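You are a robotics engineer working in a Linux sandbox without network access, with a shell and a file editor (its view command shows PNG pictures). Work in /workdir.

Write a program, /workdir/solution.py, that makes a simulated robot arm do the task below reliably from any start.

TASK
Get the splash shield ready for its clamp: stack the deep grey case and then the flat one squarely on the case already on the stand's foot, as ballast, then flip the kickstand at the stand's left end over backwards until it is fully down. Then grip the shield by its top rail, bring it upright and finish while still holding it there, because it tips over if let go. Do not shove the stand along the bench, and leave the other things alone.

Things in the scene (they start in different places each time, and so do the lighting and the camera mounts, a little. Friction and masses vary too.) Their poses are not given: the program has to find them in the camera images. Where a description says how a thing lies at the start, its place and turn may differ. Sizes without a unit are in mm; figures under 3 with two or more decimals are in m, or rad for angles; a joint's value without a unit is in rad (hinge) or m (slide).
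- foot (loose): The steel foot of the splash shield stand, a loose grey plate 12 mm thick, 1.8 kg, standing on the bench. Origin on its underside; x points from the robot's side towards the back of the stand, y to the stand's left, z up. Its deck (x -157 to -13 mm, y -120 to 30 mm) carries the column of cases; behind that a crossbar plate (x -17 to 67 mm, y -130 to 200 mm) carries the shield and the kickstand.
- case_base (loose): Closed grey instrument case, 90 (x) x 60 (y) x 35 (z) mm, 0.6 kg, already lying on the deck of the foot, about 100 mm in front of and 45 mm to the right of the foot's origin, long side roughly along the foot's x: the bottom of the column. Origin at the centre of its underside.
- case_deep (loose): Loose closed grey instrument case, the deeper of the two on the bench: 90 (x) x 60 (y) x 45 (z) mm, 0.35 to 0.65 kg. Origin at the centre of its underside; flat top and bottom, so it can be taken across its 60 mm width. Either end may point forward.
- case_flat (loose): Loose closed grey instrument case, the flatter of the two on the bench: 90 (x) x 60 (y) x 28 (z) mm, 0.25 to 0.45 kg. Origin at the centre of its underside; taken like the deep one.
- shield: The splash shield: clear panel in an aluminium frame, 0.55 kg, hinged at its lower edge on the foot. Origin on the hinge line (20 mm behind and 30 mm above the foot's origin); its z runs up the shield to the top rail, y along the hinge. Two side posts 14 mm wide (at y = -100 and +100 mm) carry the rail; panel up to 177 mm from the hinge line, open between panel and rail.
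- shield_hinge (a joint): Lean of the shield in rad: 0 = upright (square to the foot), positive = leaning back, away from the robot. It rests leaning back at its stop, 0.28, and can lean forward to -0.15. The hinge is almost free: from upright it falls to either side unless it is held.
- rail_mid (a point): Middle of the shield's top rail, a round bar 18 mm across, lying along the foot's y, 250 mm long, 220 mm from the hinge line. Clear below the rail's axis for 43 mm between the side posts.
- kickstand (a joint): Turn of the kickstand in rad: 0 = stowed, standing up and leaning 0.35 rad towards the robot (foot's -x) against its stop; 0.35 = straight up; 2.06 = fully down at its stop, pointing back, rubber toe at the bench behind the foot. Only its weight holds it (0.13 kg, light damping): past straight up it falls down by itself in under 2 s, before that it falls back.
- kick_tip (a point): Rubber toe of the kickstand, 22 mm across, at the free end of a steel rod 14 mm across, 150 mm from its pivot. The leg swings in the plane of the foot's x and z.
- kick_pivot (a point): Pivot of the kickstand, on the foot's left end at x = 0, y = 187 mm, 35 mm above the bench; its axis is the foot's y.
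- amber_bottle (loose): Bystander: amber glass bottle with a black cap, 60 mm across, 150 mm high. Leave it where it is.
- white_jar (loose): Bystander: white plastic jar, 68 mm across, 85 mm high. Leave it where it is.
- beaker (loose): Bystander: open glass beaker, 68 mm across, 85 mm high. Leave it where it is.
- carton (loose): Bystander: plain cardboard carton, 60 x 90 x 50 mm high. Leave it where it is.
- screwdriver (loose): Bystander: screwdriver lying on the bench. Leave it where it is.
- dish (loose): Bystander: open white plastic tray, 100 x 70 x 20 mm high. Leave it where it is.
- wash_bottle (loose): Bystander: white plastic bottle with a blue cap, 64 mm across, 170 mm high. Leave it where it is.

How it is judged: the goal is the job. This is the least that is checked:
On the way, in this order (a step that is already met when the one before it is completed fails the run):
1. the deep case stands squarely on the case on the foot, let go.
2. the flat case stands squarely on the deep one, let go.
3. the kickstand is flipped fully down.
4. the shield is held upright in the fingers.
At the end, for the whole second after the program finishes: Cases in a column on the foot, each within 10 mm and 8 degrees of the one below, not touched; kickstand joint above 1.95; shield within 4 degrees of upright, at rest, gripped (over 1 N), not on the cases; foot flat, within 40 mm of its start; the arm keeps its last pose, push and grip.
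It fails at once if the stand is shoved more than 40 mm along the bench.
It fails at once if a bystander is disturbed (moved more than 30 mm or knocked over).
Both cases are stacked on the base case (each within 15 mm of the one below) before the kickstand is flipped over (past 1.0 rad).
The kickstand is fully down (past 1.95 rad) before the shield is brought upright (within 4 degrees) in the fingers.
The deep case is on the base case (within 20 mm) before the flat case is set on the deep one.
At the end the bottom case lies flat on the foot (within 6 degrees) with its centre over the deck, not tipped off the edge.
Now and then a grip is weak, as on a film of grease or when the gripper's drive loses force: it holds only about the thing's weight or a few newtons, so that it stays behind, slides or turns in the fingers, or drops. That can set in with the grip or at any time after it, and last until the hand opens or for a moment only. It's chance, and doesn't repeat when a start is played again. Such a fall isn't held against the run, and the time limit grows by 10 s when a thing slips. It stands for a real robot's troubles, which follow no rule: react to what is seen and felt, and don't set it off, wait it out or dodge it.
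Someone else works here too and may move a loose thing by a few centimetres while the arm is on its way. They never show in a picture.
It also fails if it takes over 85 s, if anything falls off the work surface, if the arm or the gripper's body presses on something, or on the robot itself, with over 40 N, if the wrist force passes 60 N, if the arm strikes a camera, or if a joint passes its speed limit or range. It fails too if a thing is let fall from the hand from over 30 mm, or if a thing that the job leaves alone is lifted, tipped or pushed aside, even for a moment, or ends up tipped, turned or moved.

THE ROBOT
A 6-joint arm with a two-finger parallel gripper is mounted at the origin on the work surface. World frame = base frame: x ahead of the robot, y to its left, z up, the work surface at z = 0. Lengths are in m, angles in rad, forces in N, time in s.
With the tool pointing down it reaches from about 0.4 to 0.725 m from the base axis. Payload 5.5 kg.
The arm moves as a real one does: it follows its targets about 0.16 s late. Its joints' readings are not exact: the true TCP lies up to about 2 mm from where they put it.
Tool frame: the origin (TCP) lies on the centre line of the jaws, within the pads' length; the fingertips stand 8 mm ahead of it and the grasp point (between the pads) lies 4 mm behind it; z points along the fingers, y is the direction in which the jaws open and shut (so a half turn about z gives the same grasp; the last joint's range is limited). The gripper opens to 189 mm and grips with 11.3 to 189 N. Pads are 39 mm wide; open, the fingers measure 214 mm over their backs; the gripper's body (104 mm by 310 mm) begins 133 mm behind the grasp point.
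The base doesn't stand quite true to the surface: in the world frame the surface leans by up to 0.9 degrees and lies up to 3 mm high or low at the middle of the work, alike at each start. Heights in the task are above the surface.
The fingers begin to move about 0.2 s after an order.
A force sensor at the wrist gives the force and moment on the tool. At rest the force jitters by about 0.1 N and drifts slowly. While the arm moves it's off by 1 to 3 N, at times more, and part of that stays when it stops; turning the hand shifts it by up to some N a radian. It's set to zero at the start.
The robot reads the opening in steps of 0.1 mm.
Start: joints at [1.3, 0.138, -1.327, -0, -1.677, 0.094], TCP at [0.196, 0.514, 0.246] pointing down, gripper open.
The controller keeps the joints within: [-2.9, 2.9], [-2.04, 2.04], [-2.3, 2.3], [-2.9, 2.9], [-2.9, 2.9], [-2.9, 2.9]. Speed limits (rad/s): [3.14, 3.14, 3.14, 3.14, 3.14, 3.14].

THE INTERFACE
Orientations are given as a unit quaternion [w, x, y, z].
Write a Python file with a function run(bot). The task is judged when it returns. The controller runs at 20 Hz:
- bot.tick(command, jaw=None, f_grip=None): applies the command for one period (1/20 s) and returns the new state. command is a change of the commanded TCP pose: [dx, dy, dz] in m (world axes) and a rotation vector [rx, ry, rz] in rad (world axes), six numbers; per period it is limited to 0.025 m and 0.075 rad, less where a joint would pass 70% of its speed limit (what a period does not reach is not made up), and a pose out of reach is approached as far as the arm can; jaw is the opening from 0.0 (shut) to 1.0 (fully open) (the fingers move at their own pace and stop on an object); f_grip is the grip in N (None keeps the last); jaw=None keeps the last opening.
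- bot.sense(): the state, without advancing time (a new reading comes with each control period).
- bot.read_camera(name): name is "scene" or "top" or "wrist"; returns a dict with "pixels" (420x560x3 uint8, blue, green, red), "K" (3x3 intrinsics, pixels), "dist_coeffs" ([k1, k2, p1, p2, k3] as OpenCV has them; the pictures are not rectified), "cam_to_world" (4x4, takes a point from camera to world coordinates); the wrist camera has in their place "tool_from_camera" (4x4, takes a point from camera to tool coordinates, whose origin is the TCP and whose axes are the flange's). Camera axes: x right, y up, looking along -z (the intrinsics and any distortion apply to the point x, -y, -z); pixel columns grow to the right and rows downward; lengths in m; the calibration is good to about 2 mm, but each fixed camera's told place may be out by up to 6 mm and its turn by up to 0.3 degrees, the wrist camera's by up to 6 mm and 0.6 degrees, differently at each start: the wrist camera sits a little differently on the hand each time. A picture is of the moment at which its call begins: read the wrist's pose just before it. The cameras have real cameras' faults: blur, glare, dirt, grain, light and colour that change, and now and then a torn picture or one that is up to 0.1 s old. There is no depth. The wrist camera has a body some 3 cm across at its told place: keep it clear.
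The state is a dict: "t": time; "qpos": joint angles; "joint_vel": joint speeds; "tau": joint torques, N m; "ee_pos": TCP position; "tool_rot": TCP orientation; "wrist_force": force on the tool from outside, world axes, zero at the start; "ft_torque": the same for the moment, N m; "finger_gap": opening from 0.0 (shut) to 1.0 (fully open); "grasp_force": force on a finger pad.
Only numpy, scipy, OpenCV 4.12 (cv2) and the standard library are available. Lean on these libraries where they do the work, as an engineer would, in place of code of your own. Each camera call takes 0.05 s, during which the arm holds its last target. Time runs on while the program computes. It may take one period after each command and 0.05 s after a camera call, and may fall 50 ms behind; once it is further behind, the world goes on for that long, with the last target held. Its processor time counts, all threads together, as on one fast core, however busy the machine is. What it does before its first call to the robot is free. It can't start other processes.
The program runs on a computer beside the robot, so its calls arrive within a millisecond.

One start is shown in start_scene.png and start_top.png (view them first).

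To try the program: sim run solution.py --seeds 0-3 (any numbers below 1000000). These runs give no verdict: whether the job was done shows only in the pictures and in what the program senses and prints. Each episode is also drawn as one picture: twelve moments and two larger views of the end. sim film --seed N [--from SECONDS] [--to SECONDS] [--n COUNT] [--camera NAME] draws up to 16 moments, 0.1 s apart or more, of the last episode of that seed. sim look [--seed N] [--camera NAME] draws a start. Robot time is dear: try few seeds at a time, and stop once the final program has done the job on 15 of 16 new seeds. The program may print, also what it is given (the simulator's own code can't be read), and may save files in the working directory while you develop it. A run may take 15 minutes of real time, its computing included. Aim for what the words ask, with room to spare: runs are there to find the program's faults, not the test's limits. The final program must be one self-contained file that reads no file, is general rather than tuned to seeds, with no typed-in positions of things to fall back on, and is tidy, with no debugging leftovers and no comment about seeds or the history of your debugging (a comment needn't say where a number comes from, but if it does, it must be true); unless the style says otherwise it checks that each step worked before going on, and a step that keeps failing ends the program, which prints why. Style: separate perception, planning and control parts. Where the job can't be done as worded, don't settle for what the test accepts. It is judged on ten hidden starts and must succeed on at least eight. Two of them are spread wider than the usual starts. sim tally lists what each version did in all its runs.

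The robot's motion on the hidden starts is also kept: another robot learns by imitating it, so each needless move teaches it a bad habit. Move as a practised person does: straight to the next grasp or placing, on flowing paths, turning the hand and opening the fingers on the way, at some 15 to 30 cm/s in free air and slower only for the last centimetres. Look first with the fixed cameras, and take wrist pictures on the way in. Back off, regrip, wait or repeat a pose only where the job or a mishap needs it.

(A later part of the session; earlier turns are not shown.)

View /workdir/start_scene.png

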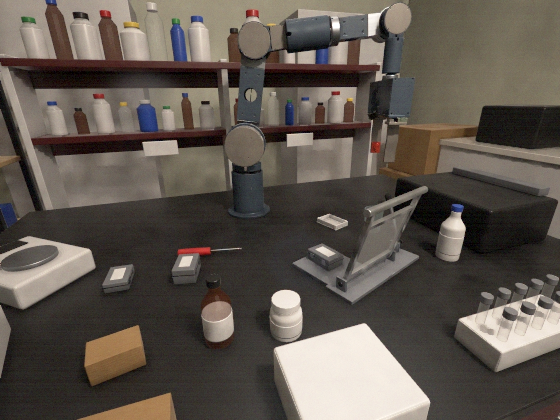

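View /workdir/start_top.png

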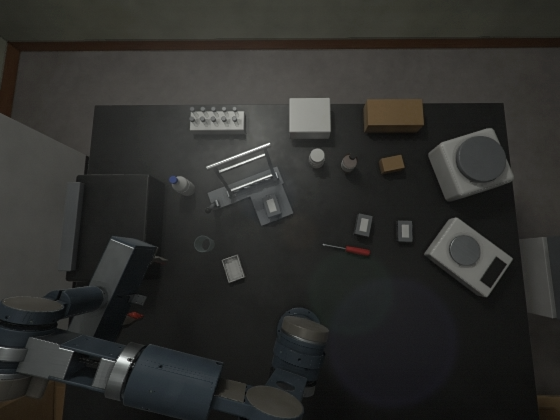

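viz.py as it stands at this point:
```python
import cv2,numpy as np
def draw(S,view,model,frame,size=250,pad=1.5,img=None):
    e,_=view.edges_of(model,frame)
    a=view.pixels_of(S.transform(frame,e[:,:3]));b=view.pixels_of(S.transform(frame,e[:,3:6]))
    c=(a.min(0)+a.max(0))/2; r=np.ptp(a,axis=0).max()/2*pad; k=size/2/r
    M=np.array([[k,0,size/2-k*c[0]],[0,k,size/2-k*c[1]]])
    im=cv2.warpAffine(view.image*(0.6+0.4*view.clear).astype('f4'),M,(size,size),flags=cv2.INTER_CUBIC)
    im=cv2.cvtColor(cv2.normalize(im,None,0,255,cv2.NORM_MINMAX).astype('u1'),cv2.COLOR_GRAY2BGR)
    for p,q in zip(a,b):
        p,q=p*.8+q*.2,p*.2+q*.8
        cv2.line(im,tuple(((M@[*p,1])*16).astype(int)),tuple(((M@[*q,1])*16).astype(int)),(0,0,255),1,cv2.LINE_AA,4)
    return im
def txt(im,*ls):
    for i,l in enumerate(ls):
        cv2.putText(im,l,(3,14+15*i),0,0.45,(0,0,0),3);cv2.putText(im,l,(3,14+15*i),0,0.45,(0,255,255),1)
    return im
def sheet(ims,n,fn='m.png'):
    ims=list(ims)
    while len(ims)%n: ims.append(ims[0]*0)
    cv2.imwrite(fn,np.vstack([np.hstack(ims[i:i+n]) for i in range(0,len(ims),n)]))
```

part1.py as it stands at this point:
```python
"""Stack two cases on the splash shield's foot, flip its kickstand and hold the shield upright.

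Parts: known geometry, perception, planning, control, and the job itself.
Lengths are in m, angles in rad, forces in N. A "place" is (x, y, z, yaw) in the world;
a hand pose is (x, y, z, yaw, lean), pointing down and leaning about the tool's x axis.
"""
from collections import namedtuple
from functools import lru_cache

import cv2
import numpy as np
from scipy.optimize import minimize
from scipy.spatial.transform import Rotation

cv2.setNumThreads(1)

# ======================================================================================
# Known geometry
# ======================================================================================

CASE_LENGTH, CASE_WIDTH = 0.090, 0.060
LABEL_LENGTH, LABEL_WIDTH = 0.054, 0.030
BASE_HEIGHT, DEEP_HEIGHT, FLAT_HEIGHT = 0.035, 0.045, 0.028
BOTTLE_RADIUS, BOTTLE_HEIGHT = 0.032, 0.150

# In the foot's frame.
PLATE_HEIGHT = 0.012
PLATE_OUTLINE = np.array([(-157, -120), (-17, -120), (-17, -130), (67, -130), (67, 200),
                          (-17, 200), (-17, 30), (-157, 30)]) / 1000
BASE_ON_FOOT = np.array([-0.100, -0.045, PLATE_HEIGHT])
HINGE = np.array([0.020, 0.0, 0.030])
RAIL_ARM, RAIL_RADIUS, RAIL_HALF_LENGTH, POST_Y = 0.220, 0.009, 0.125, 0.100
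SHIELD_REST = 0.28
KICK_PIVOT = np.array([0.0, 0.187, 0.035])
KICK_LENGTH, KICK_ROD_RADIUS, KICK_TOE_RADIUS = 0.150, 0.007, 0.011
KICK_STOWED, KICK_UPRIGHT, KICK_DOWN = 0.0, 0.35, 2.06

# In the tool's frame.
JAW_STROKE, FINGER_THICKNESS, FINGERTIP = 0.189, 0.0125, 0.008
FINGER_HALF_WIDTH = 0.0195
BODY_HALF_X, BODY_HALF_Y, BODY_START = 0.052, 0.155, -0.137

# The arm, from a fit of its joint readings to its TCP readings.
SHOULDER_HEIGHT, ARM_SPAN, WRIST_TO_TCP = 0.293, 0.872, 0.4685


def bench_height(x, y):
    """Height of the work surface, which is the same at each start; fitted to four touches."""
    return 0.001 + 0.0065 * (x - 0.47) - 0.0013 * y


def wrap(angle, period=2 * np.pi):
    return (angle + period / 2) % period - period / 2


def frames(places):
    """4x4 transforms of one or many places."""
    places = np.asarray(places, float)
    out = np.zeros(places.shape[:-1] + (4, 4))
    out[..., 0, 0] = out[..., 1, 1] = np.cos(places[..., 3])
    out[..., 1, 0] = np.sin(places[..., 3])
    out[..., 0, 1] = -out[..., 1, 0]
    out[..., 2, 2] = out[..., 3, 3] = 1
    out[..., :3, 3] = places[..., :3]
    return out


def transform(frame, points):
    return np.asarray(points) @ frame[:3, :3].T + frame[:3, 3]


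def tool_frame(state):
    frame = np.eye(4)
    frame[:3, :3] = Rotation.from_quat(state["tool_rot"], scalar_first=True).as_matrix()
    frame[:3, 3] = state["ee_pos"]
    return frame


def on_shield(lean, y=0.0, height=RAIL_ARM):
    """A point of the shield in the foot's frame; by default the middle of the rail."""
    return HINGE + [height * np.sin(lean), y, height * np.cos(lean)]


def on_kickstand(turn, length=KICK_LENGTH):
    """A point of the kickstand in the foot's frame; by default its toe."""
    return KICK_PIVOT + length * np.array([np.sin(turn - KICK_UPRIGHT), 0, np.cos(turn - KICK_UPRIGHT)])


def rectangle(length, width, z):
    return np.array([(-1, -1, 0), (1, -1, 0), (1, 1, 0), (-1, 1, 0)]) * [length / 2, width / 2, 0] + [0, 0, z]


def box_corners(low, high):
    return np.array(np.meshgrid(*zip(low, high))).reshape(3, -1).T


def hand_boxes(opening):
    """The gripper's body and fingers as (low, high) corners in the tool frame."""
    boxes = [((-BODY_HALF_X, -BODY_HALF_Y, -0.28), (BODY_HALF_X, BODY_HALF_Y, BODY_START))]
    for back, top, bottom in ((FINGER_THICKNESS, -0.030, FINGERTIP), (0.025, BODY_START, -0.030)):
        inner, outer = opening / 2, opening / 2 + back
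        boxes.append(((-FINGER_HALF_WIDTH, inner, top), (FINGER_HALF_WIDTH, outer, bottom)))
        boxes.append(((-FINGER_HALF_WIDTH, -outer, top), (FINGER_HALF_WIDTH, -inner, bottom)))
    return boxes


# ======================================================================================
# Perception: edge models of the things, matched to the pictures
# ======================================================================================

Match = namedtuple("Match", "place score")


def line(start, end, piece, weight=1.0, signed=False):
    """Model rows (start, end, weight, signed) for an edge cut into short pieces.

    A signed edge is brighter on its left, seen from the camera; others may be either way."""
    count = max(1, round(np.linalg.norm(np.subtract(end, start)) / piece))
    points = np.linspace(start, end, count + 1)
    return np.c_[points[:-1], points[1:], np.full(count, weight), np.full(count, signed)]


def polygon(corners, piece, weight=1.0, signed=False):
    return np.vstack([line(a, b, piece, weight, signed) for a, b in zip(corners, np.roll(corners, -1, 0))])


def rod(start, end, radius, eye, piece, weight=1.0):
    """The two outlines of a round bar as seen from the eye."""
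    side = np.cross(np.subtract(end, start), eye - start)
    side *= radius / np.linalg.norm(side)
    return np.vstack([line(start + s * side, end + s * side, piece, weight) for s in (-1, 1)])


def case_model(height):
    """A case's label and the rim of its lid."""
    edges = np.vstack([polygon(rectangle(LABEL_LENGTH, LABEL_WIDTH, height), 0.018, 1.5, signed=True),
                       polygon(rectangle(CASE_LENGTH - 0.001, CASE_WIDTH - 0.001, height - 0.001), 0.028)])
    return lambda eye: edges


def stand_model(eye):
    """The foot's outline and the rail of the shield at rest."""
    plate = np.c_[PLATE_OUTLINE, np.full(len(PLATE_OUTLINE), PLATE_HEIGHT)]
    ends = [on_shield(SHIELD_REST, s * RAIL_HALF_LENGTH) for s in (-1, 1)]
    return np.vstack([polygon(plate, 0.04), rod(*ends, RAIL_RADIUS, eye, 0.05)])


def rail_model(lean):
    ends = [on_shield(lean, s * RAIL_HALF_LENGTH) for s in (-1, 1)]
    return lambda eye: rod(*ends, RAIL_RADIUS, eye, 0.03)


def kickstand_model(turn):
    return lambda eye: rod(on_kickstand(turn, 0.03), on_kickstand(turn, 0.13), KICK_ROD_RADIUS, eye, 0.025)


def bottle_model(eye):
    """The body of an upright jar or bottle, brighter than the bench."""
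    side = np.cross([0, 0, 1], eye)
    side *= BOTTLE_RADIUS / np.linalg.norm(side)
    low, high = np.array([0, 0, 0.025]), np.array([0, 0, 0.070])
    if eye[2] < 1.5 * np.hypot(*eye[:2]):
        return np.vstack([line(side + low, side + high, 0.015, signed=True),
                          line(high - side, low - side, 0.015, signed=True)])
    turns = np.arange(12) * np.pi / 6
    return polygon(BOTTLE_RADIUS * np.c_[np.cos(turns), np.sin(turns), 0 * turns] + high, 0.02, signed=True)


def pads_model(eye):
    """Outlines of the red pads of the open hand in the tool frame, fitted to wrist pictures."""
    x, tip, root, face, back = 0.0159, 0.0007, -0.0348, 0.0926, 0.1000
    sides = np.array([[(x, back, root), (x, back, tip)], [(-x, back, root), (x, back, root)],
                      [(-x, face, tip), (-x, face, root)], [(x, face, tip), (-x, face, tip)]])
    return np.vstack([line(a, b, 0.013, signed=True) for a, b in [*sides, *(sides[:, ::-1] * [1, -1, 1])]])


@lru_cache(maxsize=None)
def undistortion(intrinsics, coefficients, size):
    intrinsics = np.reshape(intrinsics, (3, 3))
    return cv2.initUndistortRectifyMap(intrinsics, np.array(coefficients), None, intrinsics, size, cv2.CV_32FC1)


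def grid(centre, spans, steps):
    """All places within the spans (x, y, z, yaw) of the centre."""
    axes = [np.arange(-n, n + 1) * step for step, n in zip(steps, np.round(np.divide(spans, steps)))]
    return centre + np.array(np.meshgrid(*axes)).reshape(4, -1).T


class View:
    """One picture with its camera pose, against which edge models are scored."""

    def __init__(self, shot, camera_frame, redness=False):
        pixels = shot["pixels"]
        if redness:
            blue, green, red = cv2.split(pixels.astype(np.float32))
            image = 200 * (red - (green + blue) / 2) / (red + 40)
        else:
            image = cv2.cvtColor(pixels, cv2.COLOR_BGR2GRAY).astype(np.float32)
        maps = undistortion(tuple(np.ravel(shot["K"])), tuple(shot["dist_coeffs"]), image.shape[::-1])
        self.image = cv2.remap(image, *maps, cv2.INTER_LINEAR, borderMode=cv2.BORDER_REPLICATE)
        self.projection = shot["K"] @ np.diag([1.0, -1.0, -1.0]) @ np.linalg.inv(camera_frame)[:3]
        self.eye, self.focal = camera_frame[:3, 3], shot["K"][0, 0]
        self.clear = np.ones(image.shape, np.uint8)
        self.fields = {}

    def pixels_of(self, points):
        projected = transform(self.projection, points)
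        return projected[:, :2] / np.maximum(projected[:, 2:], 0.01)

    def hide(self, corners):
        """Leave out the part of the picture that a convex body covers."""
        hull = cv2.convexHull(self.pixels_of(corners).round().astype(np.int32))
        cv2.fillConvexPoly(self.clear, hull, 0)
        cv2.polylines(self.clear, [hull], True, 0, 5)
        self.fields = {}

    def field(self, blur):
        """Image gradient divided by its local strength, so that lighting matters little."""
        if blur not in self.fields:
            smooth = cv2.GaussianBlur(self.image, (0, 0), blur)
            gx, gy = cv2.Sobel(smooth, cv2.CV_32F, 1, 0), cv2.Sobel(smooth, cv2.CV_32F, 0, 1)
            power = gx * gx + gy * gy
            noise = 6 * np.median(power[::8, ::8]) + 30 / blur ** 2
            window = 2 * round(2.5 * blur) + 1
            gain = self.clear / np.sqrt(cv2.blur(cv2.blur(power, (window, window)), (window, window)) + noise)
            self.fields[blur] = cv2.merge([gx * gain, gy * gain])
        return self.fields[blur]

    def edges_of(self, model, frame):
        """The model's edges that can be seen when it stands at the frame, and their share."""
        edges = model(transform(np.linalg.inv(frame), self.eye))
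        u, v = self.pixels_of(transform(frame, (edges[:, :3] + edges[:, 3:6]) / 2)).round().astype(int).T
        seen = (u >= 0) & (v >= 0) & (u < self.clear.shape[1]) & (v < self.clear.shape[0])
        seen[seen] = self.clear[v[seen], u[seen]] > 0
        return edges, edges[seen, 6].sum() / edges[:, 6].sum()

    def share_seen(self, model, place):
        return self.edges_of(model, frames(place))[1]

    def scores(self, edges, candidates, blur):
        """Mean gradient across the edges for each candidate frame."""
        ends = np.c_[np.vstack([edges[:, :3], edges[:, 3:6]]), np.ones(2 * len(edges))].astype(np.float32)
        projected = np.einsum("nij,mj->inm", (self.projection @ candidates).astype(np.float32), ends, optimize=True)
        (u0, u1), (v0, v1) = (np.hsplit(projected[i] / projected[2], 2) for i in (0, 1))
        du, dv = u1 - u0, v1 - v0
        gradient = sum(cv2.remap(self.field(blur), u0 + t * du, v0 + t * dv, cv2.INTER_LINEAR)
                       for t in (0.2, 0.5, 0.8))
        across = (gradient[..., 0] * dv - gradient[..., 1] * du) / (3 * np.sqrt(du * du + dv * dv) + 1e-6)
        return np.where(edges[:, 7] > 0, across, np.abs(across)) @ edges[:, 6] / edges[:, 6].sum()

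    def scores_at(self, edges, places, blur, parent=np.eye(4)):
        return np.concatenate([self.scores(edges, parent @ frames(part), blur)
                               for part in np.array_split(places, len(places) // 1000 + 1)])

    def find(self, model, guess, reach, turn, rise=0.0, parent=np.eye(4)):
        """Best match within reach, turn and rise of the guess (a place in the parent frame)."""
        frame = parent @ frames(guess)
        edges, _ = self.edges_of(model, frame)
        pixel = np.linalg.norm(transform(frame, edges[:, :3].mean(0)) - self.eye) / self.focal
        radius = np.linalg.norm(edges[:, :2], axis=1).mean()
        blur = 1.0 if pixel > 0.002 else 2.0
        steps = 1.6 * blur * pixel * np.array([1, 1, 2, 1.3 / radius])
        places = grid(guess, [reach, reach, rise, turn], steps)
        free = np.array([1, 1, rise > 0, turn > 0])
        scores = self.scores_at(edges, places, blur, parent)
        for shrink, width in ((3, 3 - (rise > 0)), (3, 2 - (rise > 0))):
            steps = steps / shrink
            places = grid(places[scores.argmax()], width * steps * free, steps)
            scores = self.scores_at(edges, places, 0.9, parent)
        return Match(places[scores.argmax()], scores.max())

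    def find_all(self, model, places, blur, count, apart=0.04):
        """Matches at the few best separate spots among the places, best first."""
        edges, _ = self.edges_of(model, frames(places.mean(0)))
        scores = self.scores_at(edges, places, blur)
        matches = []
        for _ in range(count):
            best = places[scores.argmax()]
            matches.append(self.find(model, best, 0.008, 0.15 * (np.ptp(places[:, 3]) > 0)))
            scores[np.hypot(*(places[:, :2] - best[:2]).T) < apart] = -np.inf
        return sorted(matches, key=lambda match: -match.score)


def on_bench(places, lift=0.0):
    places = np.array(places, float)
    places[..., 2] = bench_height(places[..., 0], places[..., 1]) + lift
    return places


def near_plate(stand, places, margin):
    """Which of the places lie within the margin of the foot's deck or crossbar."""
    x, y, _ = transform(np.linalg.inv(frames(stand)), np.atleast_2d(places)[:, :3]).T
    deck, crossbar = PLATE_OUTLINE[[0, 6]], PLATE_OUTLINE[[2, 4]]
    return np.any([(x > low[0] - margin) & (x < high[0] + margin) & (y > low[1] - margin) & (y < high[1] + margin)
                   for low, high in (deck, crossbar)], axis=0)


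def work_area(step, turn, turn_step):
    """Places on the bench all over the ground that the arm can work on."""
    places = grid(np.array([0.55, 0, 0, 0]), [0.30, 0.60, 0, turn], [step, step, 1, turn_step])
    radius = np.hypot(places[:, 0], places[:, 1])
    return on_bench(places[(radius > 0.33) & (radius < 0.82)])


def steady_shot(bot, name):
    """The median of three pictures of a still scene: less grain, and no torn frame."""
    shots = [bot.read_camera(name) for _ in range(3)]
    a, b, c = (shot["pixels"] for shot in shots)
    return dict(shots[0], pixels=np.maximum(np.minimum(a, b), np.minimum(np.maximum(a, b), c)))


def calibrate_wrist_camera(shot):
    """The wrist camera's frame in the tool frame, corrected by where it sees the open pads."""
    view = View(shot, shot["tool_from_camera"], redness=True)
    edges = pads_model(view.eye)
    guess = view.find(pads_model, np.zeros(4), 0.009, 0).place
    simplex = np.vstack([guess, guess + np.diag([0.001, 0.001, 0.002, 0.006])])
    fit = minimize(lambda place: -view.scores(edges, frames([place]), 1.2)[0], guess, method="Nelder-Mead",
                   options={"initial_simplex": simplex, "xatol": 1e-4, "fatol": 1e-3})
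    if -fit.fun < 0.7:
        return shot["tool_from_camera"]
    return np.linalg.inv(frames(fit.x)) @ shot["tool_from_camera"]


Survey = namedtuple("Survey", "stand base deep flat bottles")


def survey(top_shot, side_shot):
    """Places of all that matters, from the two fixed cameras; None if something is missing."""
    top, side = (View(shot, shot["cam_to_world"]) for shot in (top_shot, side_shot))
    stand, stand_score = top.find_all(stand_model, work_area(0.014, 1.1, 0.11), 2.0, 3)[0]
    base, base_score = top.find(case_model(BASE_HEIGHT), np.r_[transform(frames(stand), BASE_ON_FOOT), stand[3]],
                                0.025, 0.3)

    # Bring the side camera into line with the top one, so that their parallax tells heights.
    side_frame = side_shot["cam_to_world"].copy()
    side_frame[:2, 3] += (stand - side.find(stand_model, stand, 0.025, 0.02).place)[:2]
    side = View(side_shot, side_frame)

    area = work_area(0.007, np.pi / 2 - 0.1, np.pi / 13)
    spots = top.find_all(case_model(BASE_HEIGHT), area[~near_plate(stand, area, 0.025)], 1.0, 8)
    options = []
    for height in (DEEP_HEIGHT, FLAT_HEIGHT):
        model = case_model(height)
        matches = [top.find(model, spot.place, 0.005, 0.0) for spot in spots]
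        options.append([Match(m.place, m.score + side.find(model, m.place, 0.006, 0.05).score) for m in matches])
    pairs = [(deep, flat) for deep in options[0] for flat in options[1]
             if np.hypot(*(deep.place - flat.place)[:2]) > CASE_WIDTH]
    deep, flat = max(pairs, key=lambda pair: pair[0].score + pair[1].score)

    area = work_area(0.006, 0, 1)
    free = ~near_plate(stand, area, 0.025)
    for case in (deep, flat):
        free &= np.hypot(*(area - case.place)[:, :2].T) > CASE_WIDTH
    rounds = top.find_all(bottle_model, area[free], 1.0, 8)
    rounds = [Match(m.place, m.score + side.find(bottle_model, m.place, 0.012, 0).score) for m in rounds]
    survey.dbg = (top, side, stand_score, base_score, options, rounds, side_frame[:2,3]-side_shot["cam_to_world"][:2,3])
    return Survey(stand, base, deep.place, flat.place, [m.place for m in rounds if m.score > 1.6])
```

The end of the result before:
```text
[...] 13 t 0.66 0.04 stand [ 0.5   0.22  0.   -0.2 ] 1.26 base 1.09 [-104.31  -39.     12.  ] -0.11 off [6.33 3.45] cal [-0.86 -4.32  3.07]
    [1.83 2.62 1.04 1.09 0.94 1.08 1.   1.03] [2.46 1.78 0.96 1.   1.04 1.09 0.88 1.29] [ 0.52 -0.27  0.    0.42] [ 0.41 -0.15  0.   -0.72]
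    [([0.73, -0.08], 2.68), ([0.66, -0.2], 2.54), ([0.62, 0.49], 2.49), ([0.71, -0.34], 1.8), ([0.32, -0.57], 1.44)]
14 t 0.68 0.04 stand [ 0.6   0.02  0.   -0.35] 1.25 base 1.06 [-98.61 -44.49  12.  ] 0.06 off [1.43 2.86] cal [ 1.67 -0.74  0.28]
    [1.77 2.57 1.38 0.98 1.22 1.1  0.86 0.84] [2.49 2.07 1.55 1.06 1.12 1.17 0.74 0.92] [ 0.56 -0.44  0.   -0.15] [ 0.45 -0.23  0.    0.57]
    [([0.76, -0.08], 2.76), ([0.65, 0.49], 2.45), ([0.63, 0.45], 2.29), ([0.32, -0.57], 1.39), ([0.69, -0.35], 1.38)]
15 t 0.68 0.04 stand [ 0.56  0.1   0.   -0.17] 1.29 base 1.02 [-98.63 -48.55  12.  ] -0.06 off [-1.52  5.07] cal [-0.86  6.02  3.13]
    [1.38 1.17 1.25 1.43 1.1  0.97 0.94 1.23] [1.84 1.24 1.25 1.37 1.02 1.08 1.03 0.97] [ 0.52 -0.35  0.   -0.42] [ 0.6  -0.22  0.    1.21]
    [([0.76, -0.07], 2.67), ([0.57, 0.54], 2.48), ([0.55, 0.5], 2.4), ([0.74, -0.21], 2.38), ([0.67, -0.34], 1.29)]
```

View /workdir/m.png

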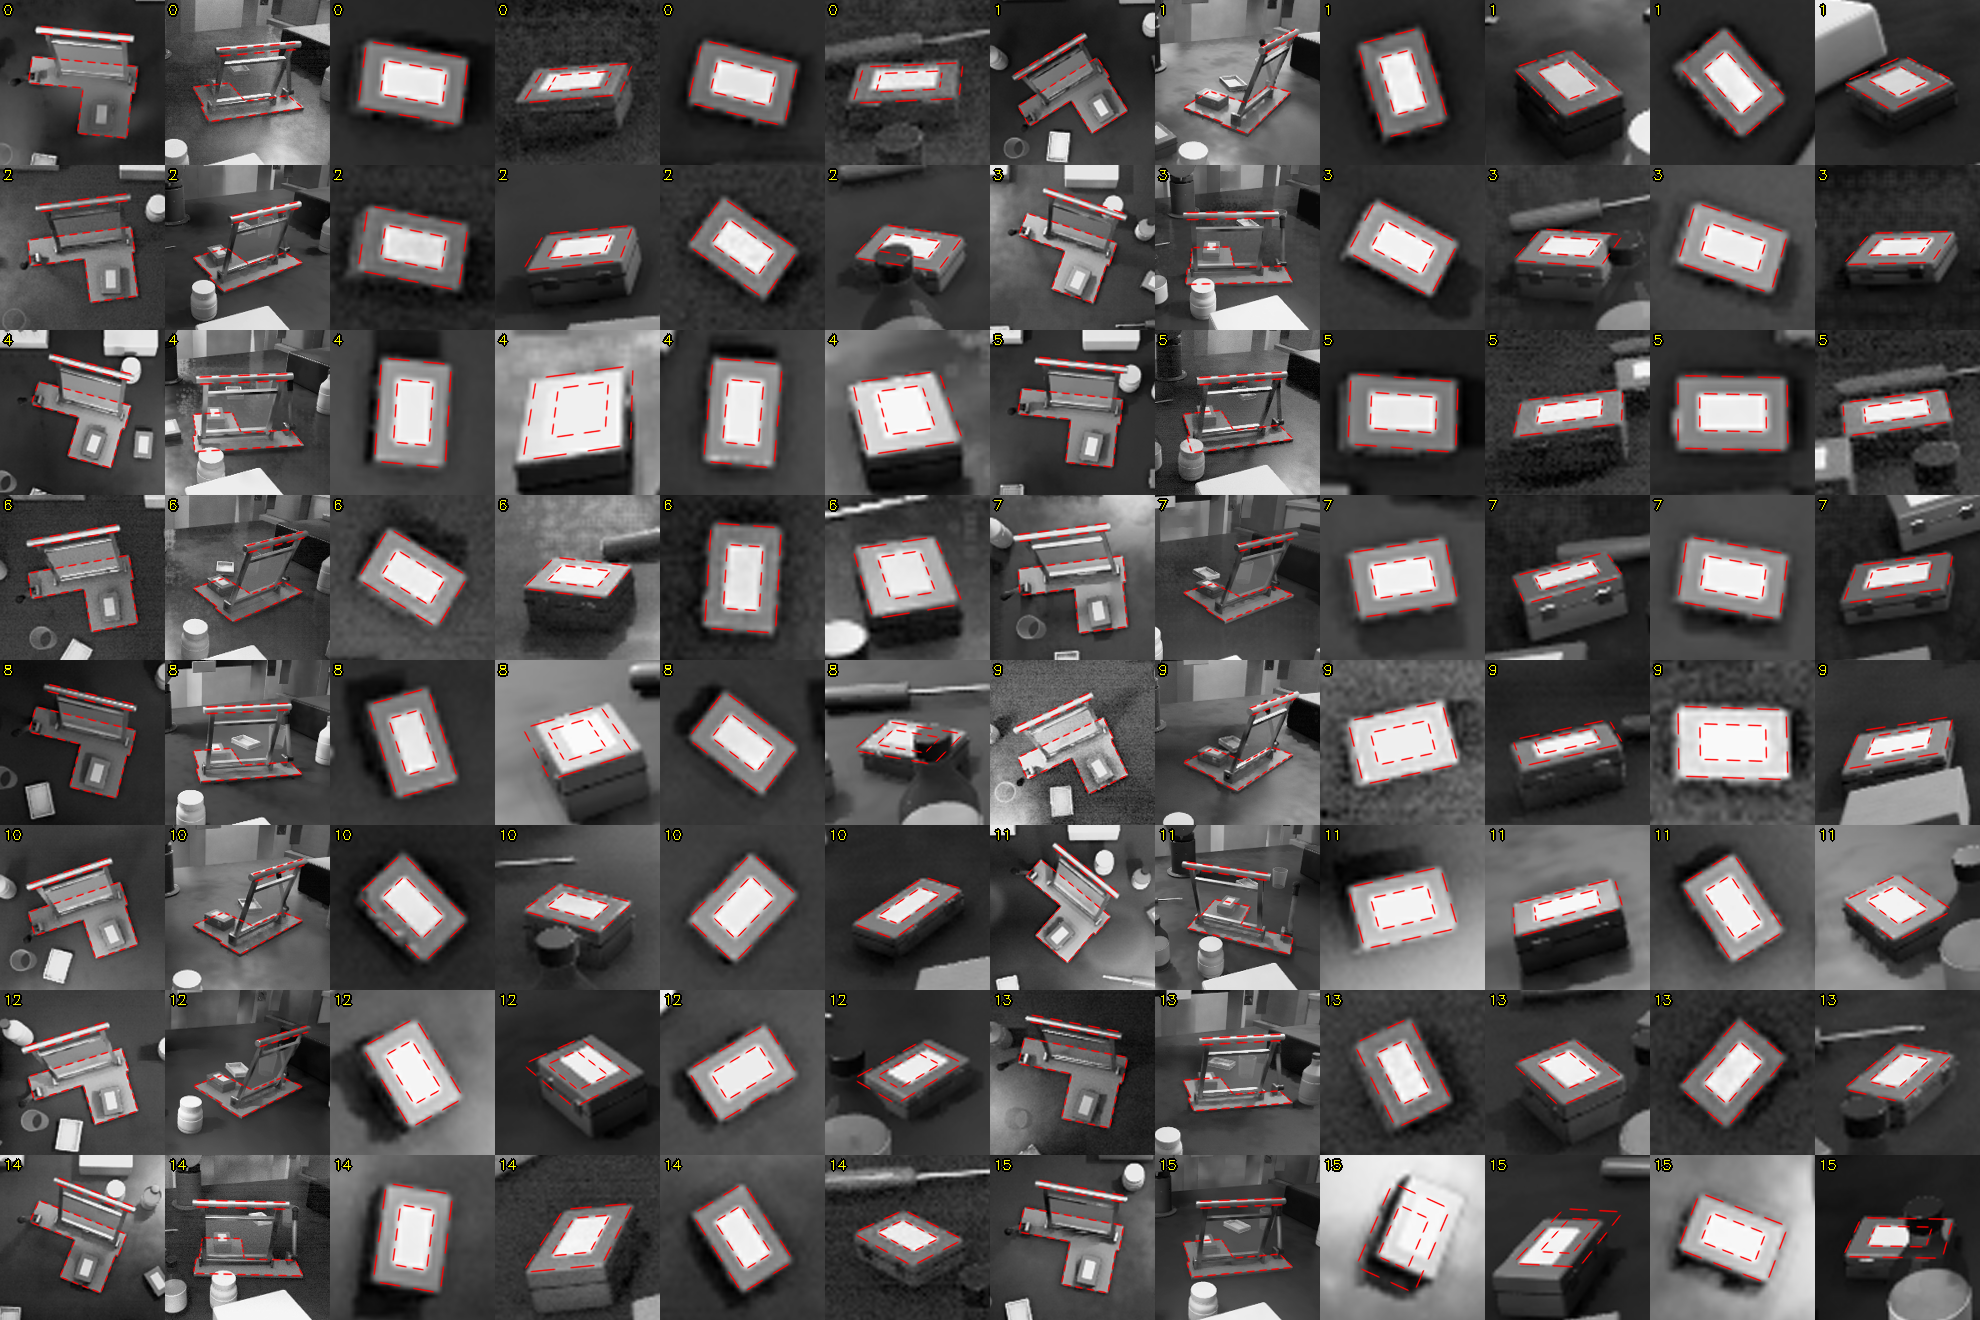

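```bash
cd /workdir; cat > t4.py <<'E'
import pickle,time,numpy as np,part1 as S
from viz import *
np.set_printoptions(precision=1,suppress=True,linewidth=180)
log,pics=pickle.load(open('d/p2.pkl','rb'))
T=S.calibrate_wrist_camera(pics[0][3])
things={'stand':(S.stand_model,S.on_bench([.563,.172,0,-.1])),'base':(S.case_model(.035),S.on_bench([.462,.142,0,-.02],.012)),'flat':(S.case_model(.028),S.on_bench([.456,-.186,0,1.32])),'deep':(S.case_model(.045),S.on_bench([.448,-.4,0,1.39]))}
ims=[]
for tag,n,s,c in pics:
    if n!='wrist':continue
    t=time.process_time()
    F=S.tool_frame(s); v=S.View(c,F@T)
    for lo,hi in S.hand_boxes(s['finger_gap']*.189):
        if lo[2]<-.2: lo=(*lo[:2],-.15)
        v.hide(S.transform(F,S.box_corners(lo,hi)))
    for k,(m,p) in things.items():
        sh=v.share_seen(m,p)
        if sh<.4: continue
        r=v.find(m,p,.045,.25 if k!='stand' else .05)
        print(tag,k,'%.2f'%sh,r.place*1000,'%.2f'%r.score,'t %.3f'%(time.process_time()-t),'jv %.2f'%np.abs(s['joint_vel']).max())
        ims.append(txt(draw(S,v,m,S.frames(r.place),240),f'{tag} {k} {r.score:.2f}'))
sheet(ims,8)
E
OMP_NUM_THREADS=1 python3 t4.py | sort -s -k2,2
```

View /workdir/m.png

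```text
mv base 0.50 [457.3 138.5  12.8 -20. ] 0.44 t 0.040 jv 0.58
mv base 0.60 [472.8 152.8  12.8 -40.5] 0.48 t 0.037 jv 0.50
mv base 0.86 [472.4 150.3  12.8 -39.8] 0.55 t 0.039 jv 0.22
a base 0.92 [472.9 150.8  12.8 -20. ] 0.51 t 0.040 jv 0.01
mv base 1.00 [472.7 150.2  12.8 -39.4] 0.57 t 0.041 jv 0.30
mv base 1.00 [471.7 122.6  12.8 -20. ] 0.54 t 0.048 jv 0.55
b base 1.00 [471.6 122.8  12.8 -69.8] 0.68 t 0.053 jv 0.01
c base 0.92 [471.2 121.7  12.8 -32.1] 0.66 t 0.075 jv 0.01
mv base 1.00 [471.2 122.3  12.8 -53.4] 0.59 t 0.045 jv 0.19
mv base 1.00 [470.4 123.5  12.8 -36.8] 0.55 t 0.044 jv 0.50
closed base 0.60 [470.7 122.8  12.8 -78.6] 0.51 t 0.049 jv 0.00
r base 1.00 [470.6 149.4  12.8 -41.7] 0.46 t 0.035 jv 0.01
mv deep 0.56 [ 431.8 -379.1    1.4 1390. ] 0.47 t 0.040 jv 0.58
mv deep 0.72 [ 432.1 -378.3    1.4 1390. ] 0.49 t 0.043 jv 0.29
d deep 0.92 [ 461.5 -384.1    1.4 1421.1] 0.51 t 0.039 jv 0.01
f deep 0.72 [ 453.3 -422.5    1.4 1412.3] 0.51 t 0.033 jv 0.02
mv flat 0.50 [ 442.7 -162.5    1.2 1320. ] 0.49 t 0.057 jv 0.55
b flat 0.88 [ 456.  -171.6    1.2 1320. ] 0.67 t 0.059 jv 0.01
mv flat 0.96 [ 472.  -168.4    1.2 1341. ] 0.60 t 0.053 jv 0.19
mv flat 1.00 [ 453.  -185.     1.2 1320. ] 1.03 t 0.051 jv 0.50
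mv flat 1.00 [ 451.9 -186.5    1.2 1320. ] 0.50 t 0.042 jv 0.67
mv flat 1.00 [ 463.1 -207.7    1.2 1351.9] 0.56 t 0.026 jv 0.58
mv flat 1.00 [ 463.  -208.2    1.2 1335.6] 0.61 t 0.027 jv 0.29
d flat 1.00 [ 462.6 -208.8    1.2 1320. ] 0.59 t 0.027 jv 0.01
e flat 0.92 [ 460.6 -206.6    1.2 1296.6] 0.57 t 0.033 jv 0.02
closed flat 0.50 [ 452.2 -188.3    1.2 1320. ] 0.63 t 0.081 jv 0.00
mv stand 0.41 [ 554.4  170.8    1.4 -117.8] 0.33 t 0.031 jv 0.58
mv stand 0.64 [ 555.3  169.4    1.4 -105.3] 0.58 t 0.029 jv 0.50
mv stand 0.69 [ 555.7  169.1    1.4 -100. ] 0.76 t 0.029 jv 0.22
a stand 0.74 [ 555.7  169.1    1.4 -100. ] 0.81 t 0.031 jv 0.01
mv stand 0.74 [ 555.9  169.2    1.4 -100. ] 0.94 t 0.032 jv 0.30
mv stand 0.77 [ 555.8  169.     1.4 -100. ] 0.81 t 0.035 jv 0.55
b stand 0.74 [555.8 169.2   1.4 -95.9] 0.81 t 0.041 jv 0.01
c stand 0.51 [556.  167.8   1.4 -97.1] 0.54 t 0.057 jv 0.01
mv stand 0.74 [555.7 169.2   1.4 -95.8] 0.83 t 0.034 jv 0.19
mv stand 0.74 [556.  169.5   1.4 -95.8] 0.92 t 0.031 jv 0.50
mv stand 0.54 [554.9 168.4   1.4 -90.7] 0.47 t 0.032 jv 0.67
r stand 0.79 [ 552.8  165.4    1.4 -105.2] 0.72 t 0.028 jv 0.01
```

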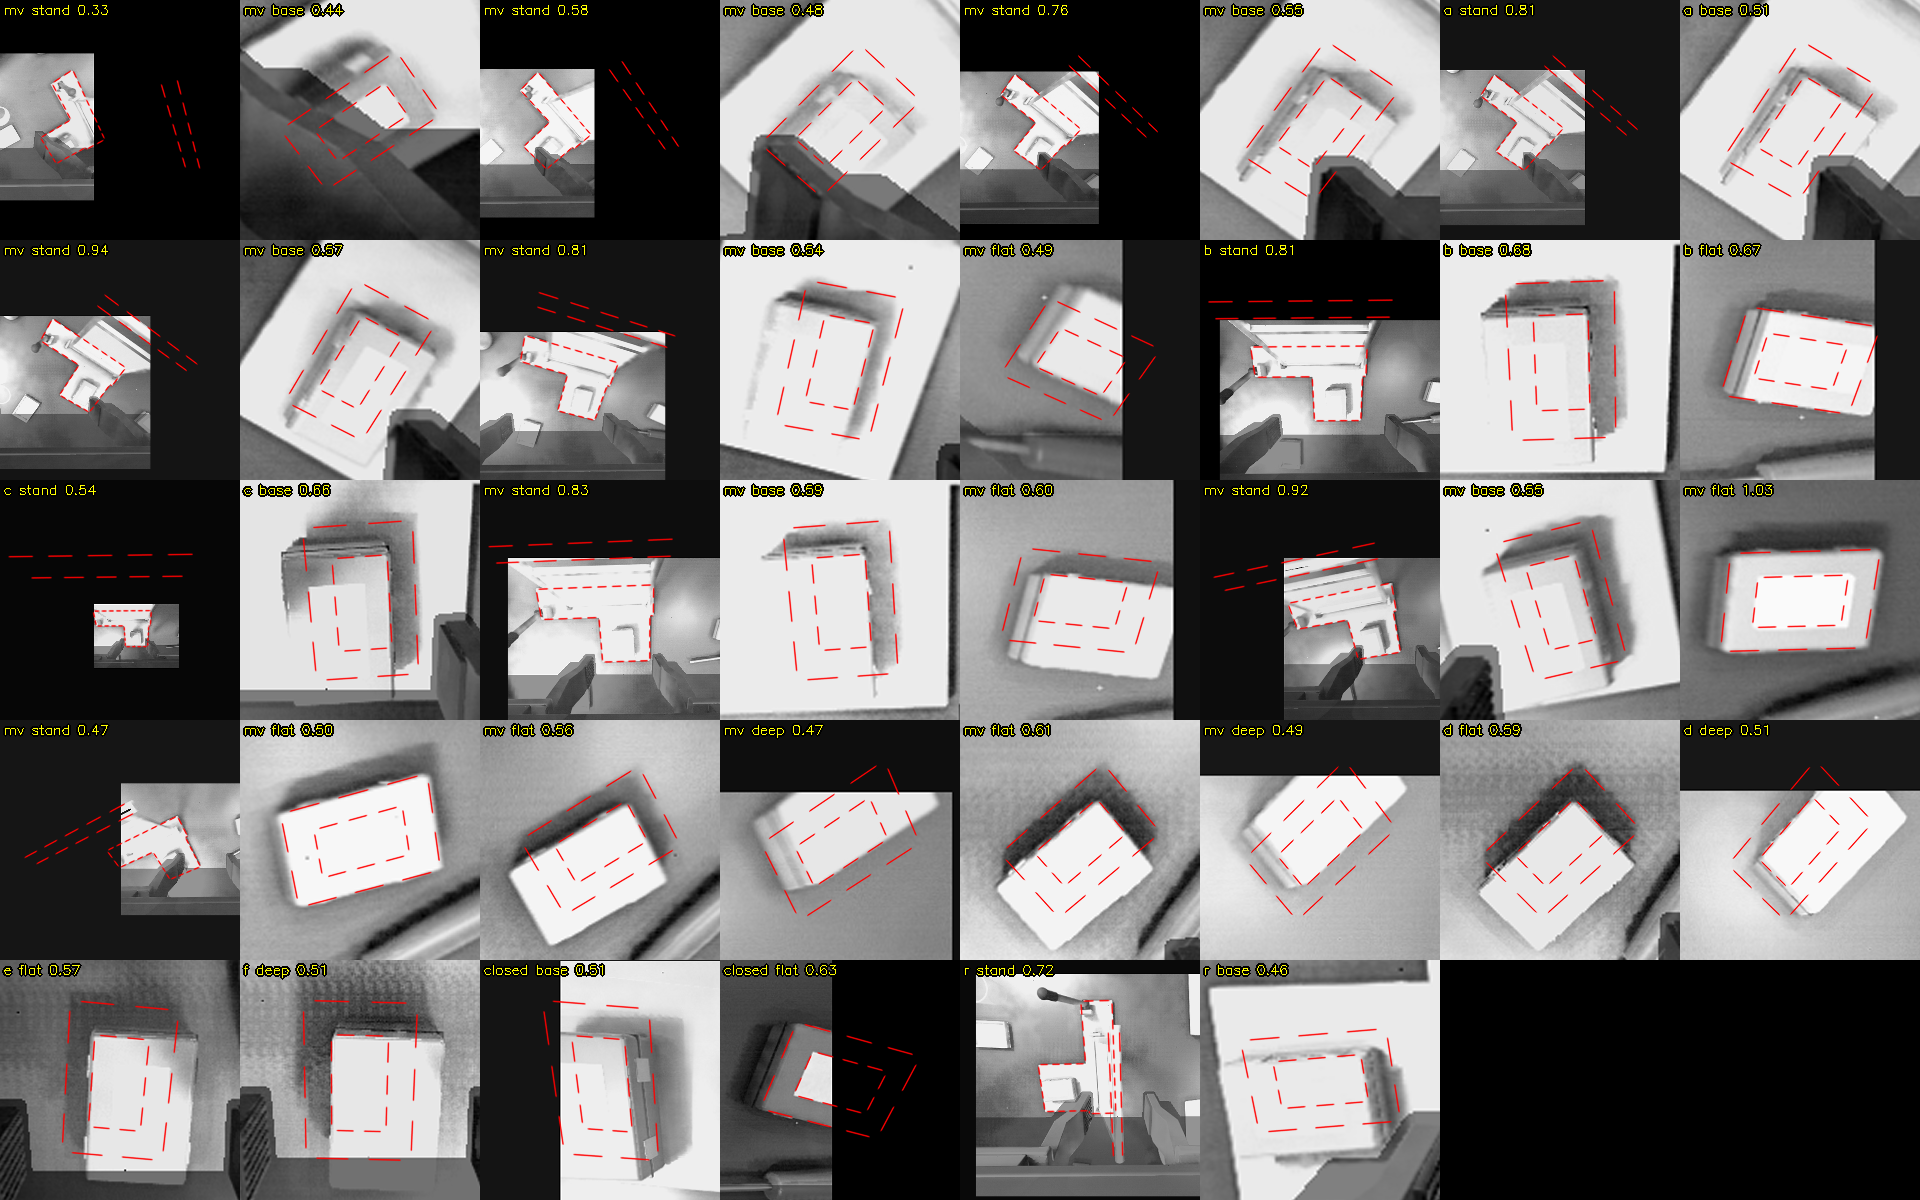

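```bash
cd /workdir; python3 - <<'E'
s=open('part1.py').read()
s=s.replace("6 * np.median(power[::8, ::8]) + 30 / blur ** 2","NF[0] * np.median(power[::8, ::8]) + NF[1] / blur ** 2").replace("Match = named","NF=[6,30];CM=[1.5,0,0,0,0]\nMatch = named")
a=s.index("def case_model");b=s.index("def stand_model")
s=s[:a]+'''def case_model(height):
    """A case's label and the rim of its lid."""
    edges = np.vstack([polygon(rectangle(LABEL_LENGTH, LABEL_WIDTH, height), 0.018, CM[0], signed=True),
                       polygon(rectangle(CASE_LENGTH - 0.001, CASE_WIDTH - 0.001, height - 0.001), 0.028)])
    if CM[1]: edges=np.vstack([edges,polygon(rectangle(.071,.044,height),.03,-CM[1])])
    return lambda eye: edges


'''+s[b:]
s=s.replace('''        return np.where(edges[:, 7] > 0, across, np.abs(across)) @ edges[:, 6] / edges[:, 6].sum()''','''        r = np.where(edges[:, 7] > 0, across, np.abs(across))
        if CM[2] and len(edges) in (20,26):
            r[:,:10]=(1-CM[2])*r[:,:10]+CM[2]*np.minimum(r[:,:10],np.roll(r[:,:10],5,1))
            r[:,10:20]=(1-CM[3])*r[:,10:20]+CM[3]*np.minimum(r[:,10:20],np.roll(r[:,10:20],5,1))
        return r @ edges[:, 6] / edges[:, 6].clip(0).sum()''')
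s=s.replace("edges[seen, 6].sum() / edges[:, 6].sum()","seen.mean()")
open('exp.py','w').write(s)
E
cat > t5.py <<'E'
import pickle,time,numpy as np,exp as S,itertools
from viz import *
np.set_printoptions(precision=2,suppress=True,linewidth=200)
log,pics=pickle.load(open('d/p2.pkl','rb'))
T=S.calibrate_wrist_camera(pics[0][3])
things={'base':(.035,S.on_bench([.4555,.139,0,-.03],.012)),'flat':(.028,S.on_bench([.452,-.187,0,1.32])),'deep':(.045,S.on_bench([.445,-.402,0,1.39]))}
L=[]
for tag,n,s,c in pics:
    if n!='wrist':continue
    F=S.tool_frame(s); v=S.View(c,F@T)
    for lo,hi in S.hand_boxes(s['finger_gap']*.189):
        if lo[2]<-.2: lo=(*lo[:2],-.19);hi=(*hi[:2],-.18)
        v.hide(S.transform(F,S.box_corners(lo,hi)))
    for k,(h,p) in things.items():
        if v.share_seen(S.case_model(h),p)>.7: L.append((v,h,p))
for nf in ([6,30],[2,10],[.5,4]):
  S.NF[:]=nf
  for v,_,_ in L: v.fields={}
  for cm in ([1.5,0,0,0],[.7,0,0,0],[.7,.7,0,0],[1,0,1,0],[1,0,1,.5],[1,0,1,1],[1,.7,1,.5]):
    S.CM[:]=cm; R=[]
    for v,h,p in L:
        m=S.case_model(h); t=v.find(m,p,.003,.05)
        pl=S.grid(p,[.045,.045,0,.25],[.004,.004,1,.12]); pl=pl[np.hypot(*(pl-p)[:,:2].T)>.012]
        sc=v.scores_at(m(0),pl,2.); f=0
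        for _ in range(3):
            b=pl[sc.argmax()]; r=v.find(m,b,0,0)
            if np.hypot(*(r.place-p)[:2])>.007: f=max(f,r.score)
            sc[np.hypot(*(pl-b)[:,:2].T)<.01]=-9
        R.append((t.score,f))
    R=np.array(R); print(nf,cm,R.mean(0),np.sort(R[:,0]-R[:,1]))
E
OMP_NUM_THREADS=1 python3 t5.py
```

```text
[6, 30] [1.5, 0, 0, 0] [0.51 0.58] [-0.31 -0.27 -0.23 -0.22 -0.19 -0.16 -0.13 -0.11 -0.11 -0.06 -0.05 -0.03 -0.01  0.03  0.05  0.06  0.07  0.07  0.11  0.26]
[6, 30] [0.7, 0, 0, 0] [0.67 0.59] [-0.18 -0.11 -0.07 -0.04 -0.03 -0.    0.01  0.01  0.03  0.1   0.11  0.13  0.17  0.17  0.2   0.2   0.21  0.23  0.24  0.33]
[6, 30] [0.7, 0.7, 0, 0] [0.66 0.55] [-0.16 -0.04 -0.01  0.    0.01  0.01  0.05  0.05  0.08  0.09  0.12  0.18  0.19  0.22  0.23  0.23  0.23  0.24  0.24  0.33]
[6, 30] [1, 0, 1, 0] [0.56 0.42] [-0.03  0.02  0.03  0.04  0.05  0.07  0.09  0.09  0.1   0.14  0.14  0.15  0.16  0.2   0.2   0.2   0.22  0.24  0.26  0.3 ]
[6, 30] [1, 0, 1, 0.5] [0.49 0.34] [-0.02 -0.01  0.03  0.04  0.04  0.07  0.07  0.07  0.12  0.13  0.13  0.15  0.22  0.23  0.24  0.26  0.26  0.26  0.27  0.35]
[6, 30] [1, 0, 1, 1] [0.43 0.29] [-0.07 -0.    0.    0.02  0.03  0.03  0.05  0.07  0.07  0.08  0.12  0.14  0.21  0.26  0.26  0.26  0.28  0.28  0.29  0.36]
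[6, 30] [1, 0.7, 1, 0.5] [0.48 0.32] [-0.02 -0.    0.04  0.06  0.08  0.08  0.08  0.09  0.11  0.15  0.15  0.16  0.22  0.25  0.25  0.26  0.26  0.28  0.28  0.4 ]
[2, 10] [1.5, 0, 0, 0] [0.55 0.6 ] [-0.31 -0.28 -0.24 -0.19 -0.16 -0.14 -0.12 -0.12 -0.11 -0.08 -0.05 -0.03  0.    0.07  0.08  0.08  0.1   0.12  0.16  0.27]
[2, 10] [0.7, 0, 0, 0] [0.7  0.61] [-0.18 -0.11 -0.07 -0.02 -0.01 -0.    0.01  0.03  0.03  0.12  0.13  0.14  0.15  0.19  0.2   0.21  0.21  0.23  0.25  0.32]
[2, 10] [0.7, 0.7, 0, 0] [0.69 0.57] [-0.16 -0.04 -0.    0.    0.03  0.04  0.05  0.07  0.08  0.11  0.15  0.17  0.18  0.22  0.22  0.23  0.24  0.25  0.26  0.33]
[2, 10] [1, 0, 1, 0] [0.58 0.45] [-0.03  0.02  0.03  0.04  0.07  0.1   0.1   0.11  0.11  0.13  0.13  0.15  0.17  0.18  0.19  0.2   0.21  0.21  0.23  0.31]
[2, 10] [1, 0, 1, 0.5] [0.51 0.36] [-0.03 -0.02  0.04  0.04  0.07  0.07  0.07  0.07  0.12  0.15  0.17  0.19  0.22  0.24  0.25  0.25  0.26  0.26  0.27  0.36]
[2, 10] [1, 0, 1, 1] [0.45 0.3 ] [-0.07 -0.01  0.02  0.03  0.03  0.04  0.05  0.08  0.09  0.1   0.17  0.17  0.21  0.26  0.26  0.28  0.29  0.29  0.3   0.37]
[2, 10] [1, 0.7, 1, 0.5] [0.5  0.33] [-0.02 -0.02  0.04  0.08  0.08  0.08  0.09  0.11  0.11  0.16  0.17  0.21  0.21  0.24  0.25  0.26  0.27  0.28  0.29  0.41]
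[0.5, 4] [1.5, 0, 0, 0] [0.58 0.61] [-0.32 -0.28 -0.24 -0.18 -0.15 -0.14 -0.12 -0.1  -0.07 -0.06 -0.05 -0.04  0.01  0.1   0.11  0.13  0.14  0.16  0.2   0.27]
[0.5, 4] [0.7, 0, 0, 0] [0.73 0.63] [-0.18 -0.12 -0.07 -0.    0.01  0.01  0.03  0.03  0.06  0.13  0.14  0.14  0.15  0.18  0.21  0.22  0.23  0.24  0.26  0.31]
[0.5, 4] [0.7, 0.7, 0, 0] [0.71 0.58] [-0.17 -0.04 -0.    0.    0.06  0.06  0.07  0.08  0.1   0.12  0.16  0.17  0.18  0.21  0.23  0.23  0.24  0.27  0.28  0.31]
[0.5, 4] [1, 0, 1, 0] [0.6  0.46] [-0.02  0.    0.02  0.04  0.06  0.1   0.13  0.13  0.14  0.14  0.15  0.19  0.19  0.19  0.2   0.2   0.21  0.22  0.24  0.33]
[0.5, 4] [1, 0, 1, 0.5] [0.53 0.37] [-0.05 -0.02  0.04  0.04  0.07  0.07  0.08  0.14  0.15  0.16  0.21  0.21  0.23  0.24  0.24  0.26  0.26  0.26  0.28  0.35]
[0.5, 4] [1, 0, 1, 1] [0.47 0.32] [-0.09 -0.01  0.02  0.03  0.03  0.06  0.08  0.1   0.11  0.16  0.16  0.2   0.22  0.25  0.26  0.28  0.29  0.29  0.33  0.36]
[0.5, 4] [1, 0.7, 1, 0.5] [0.52 0.35] [-0.04 -0.02  0.04  0.08  0.08  0.08  0.1   0.12  0.15  0.16  0.18  0.2   0.22  0.25  0.26  0.27  0.27  0.27  0.31  0.41]
```

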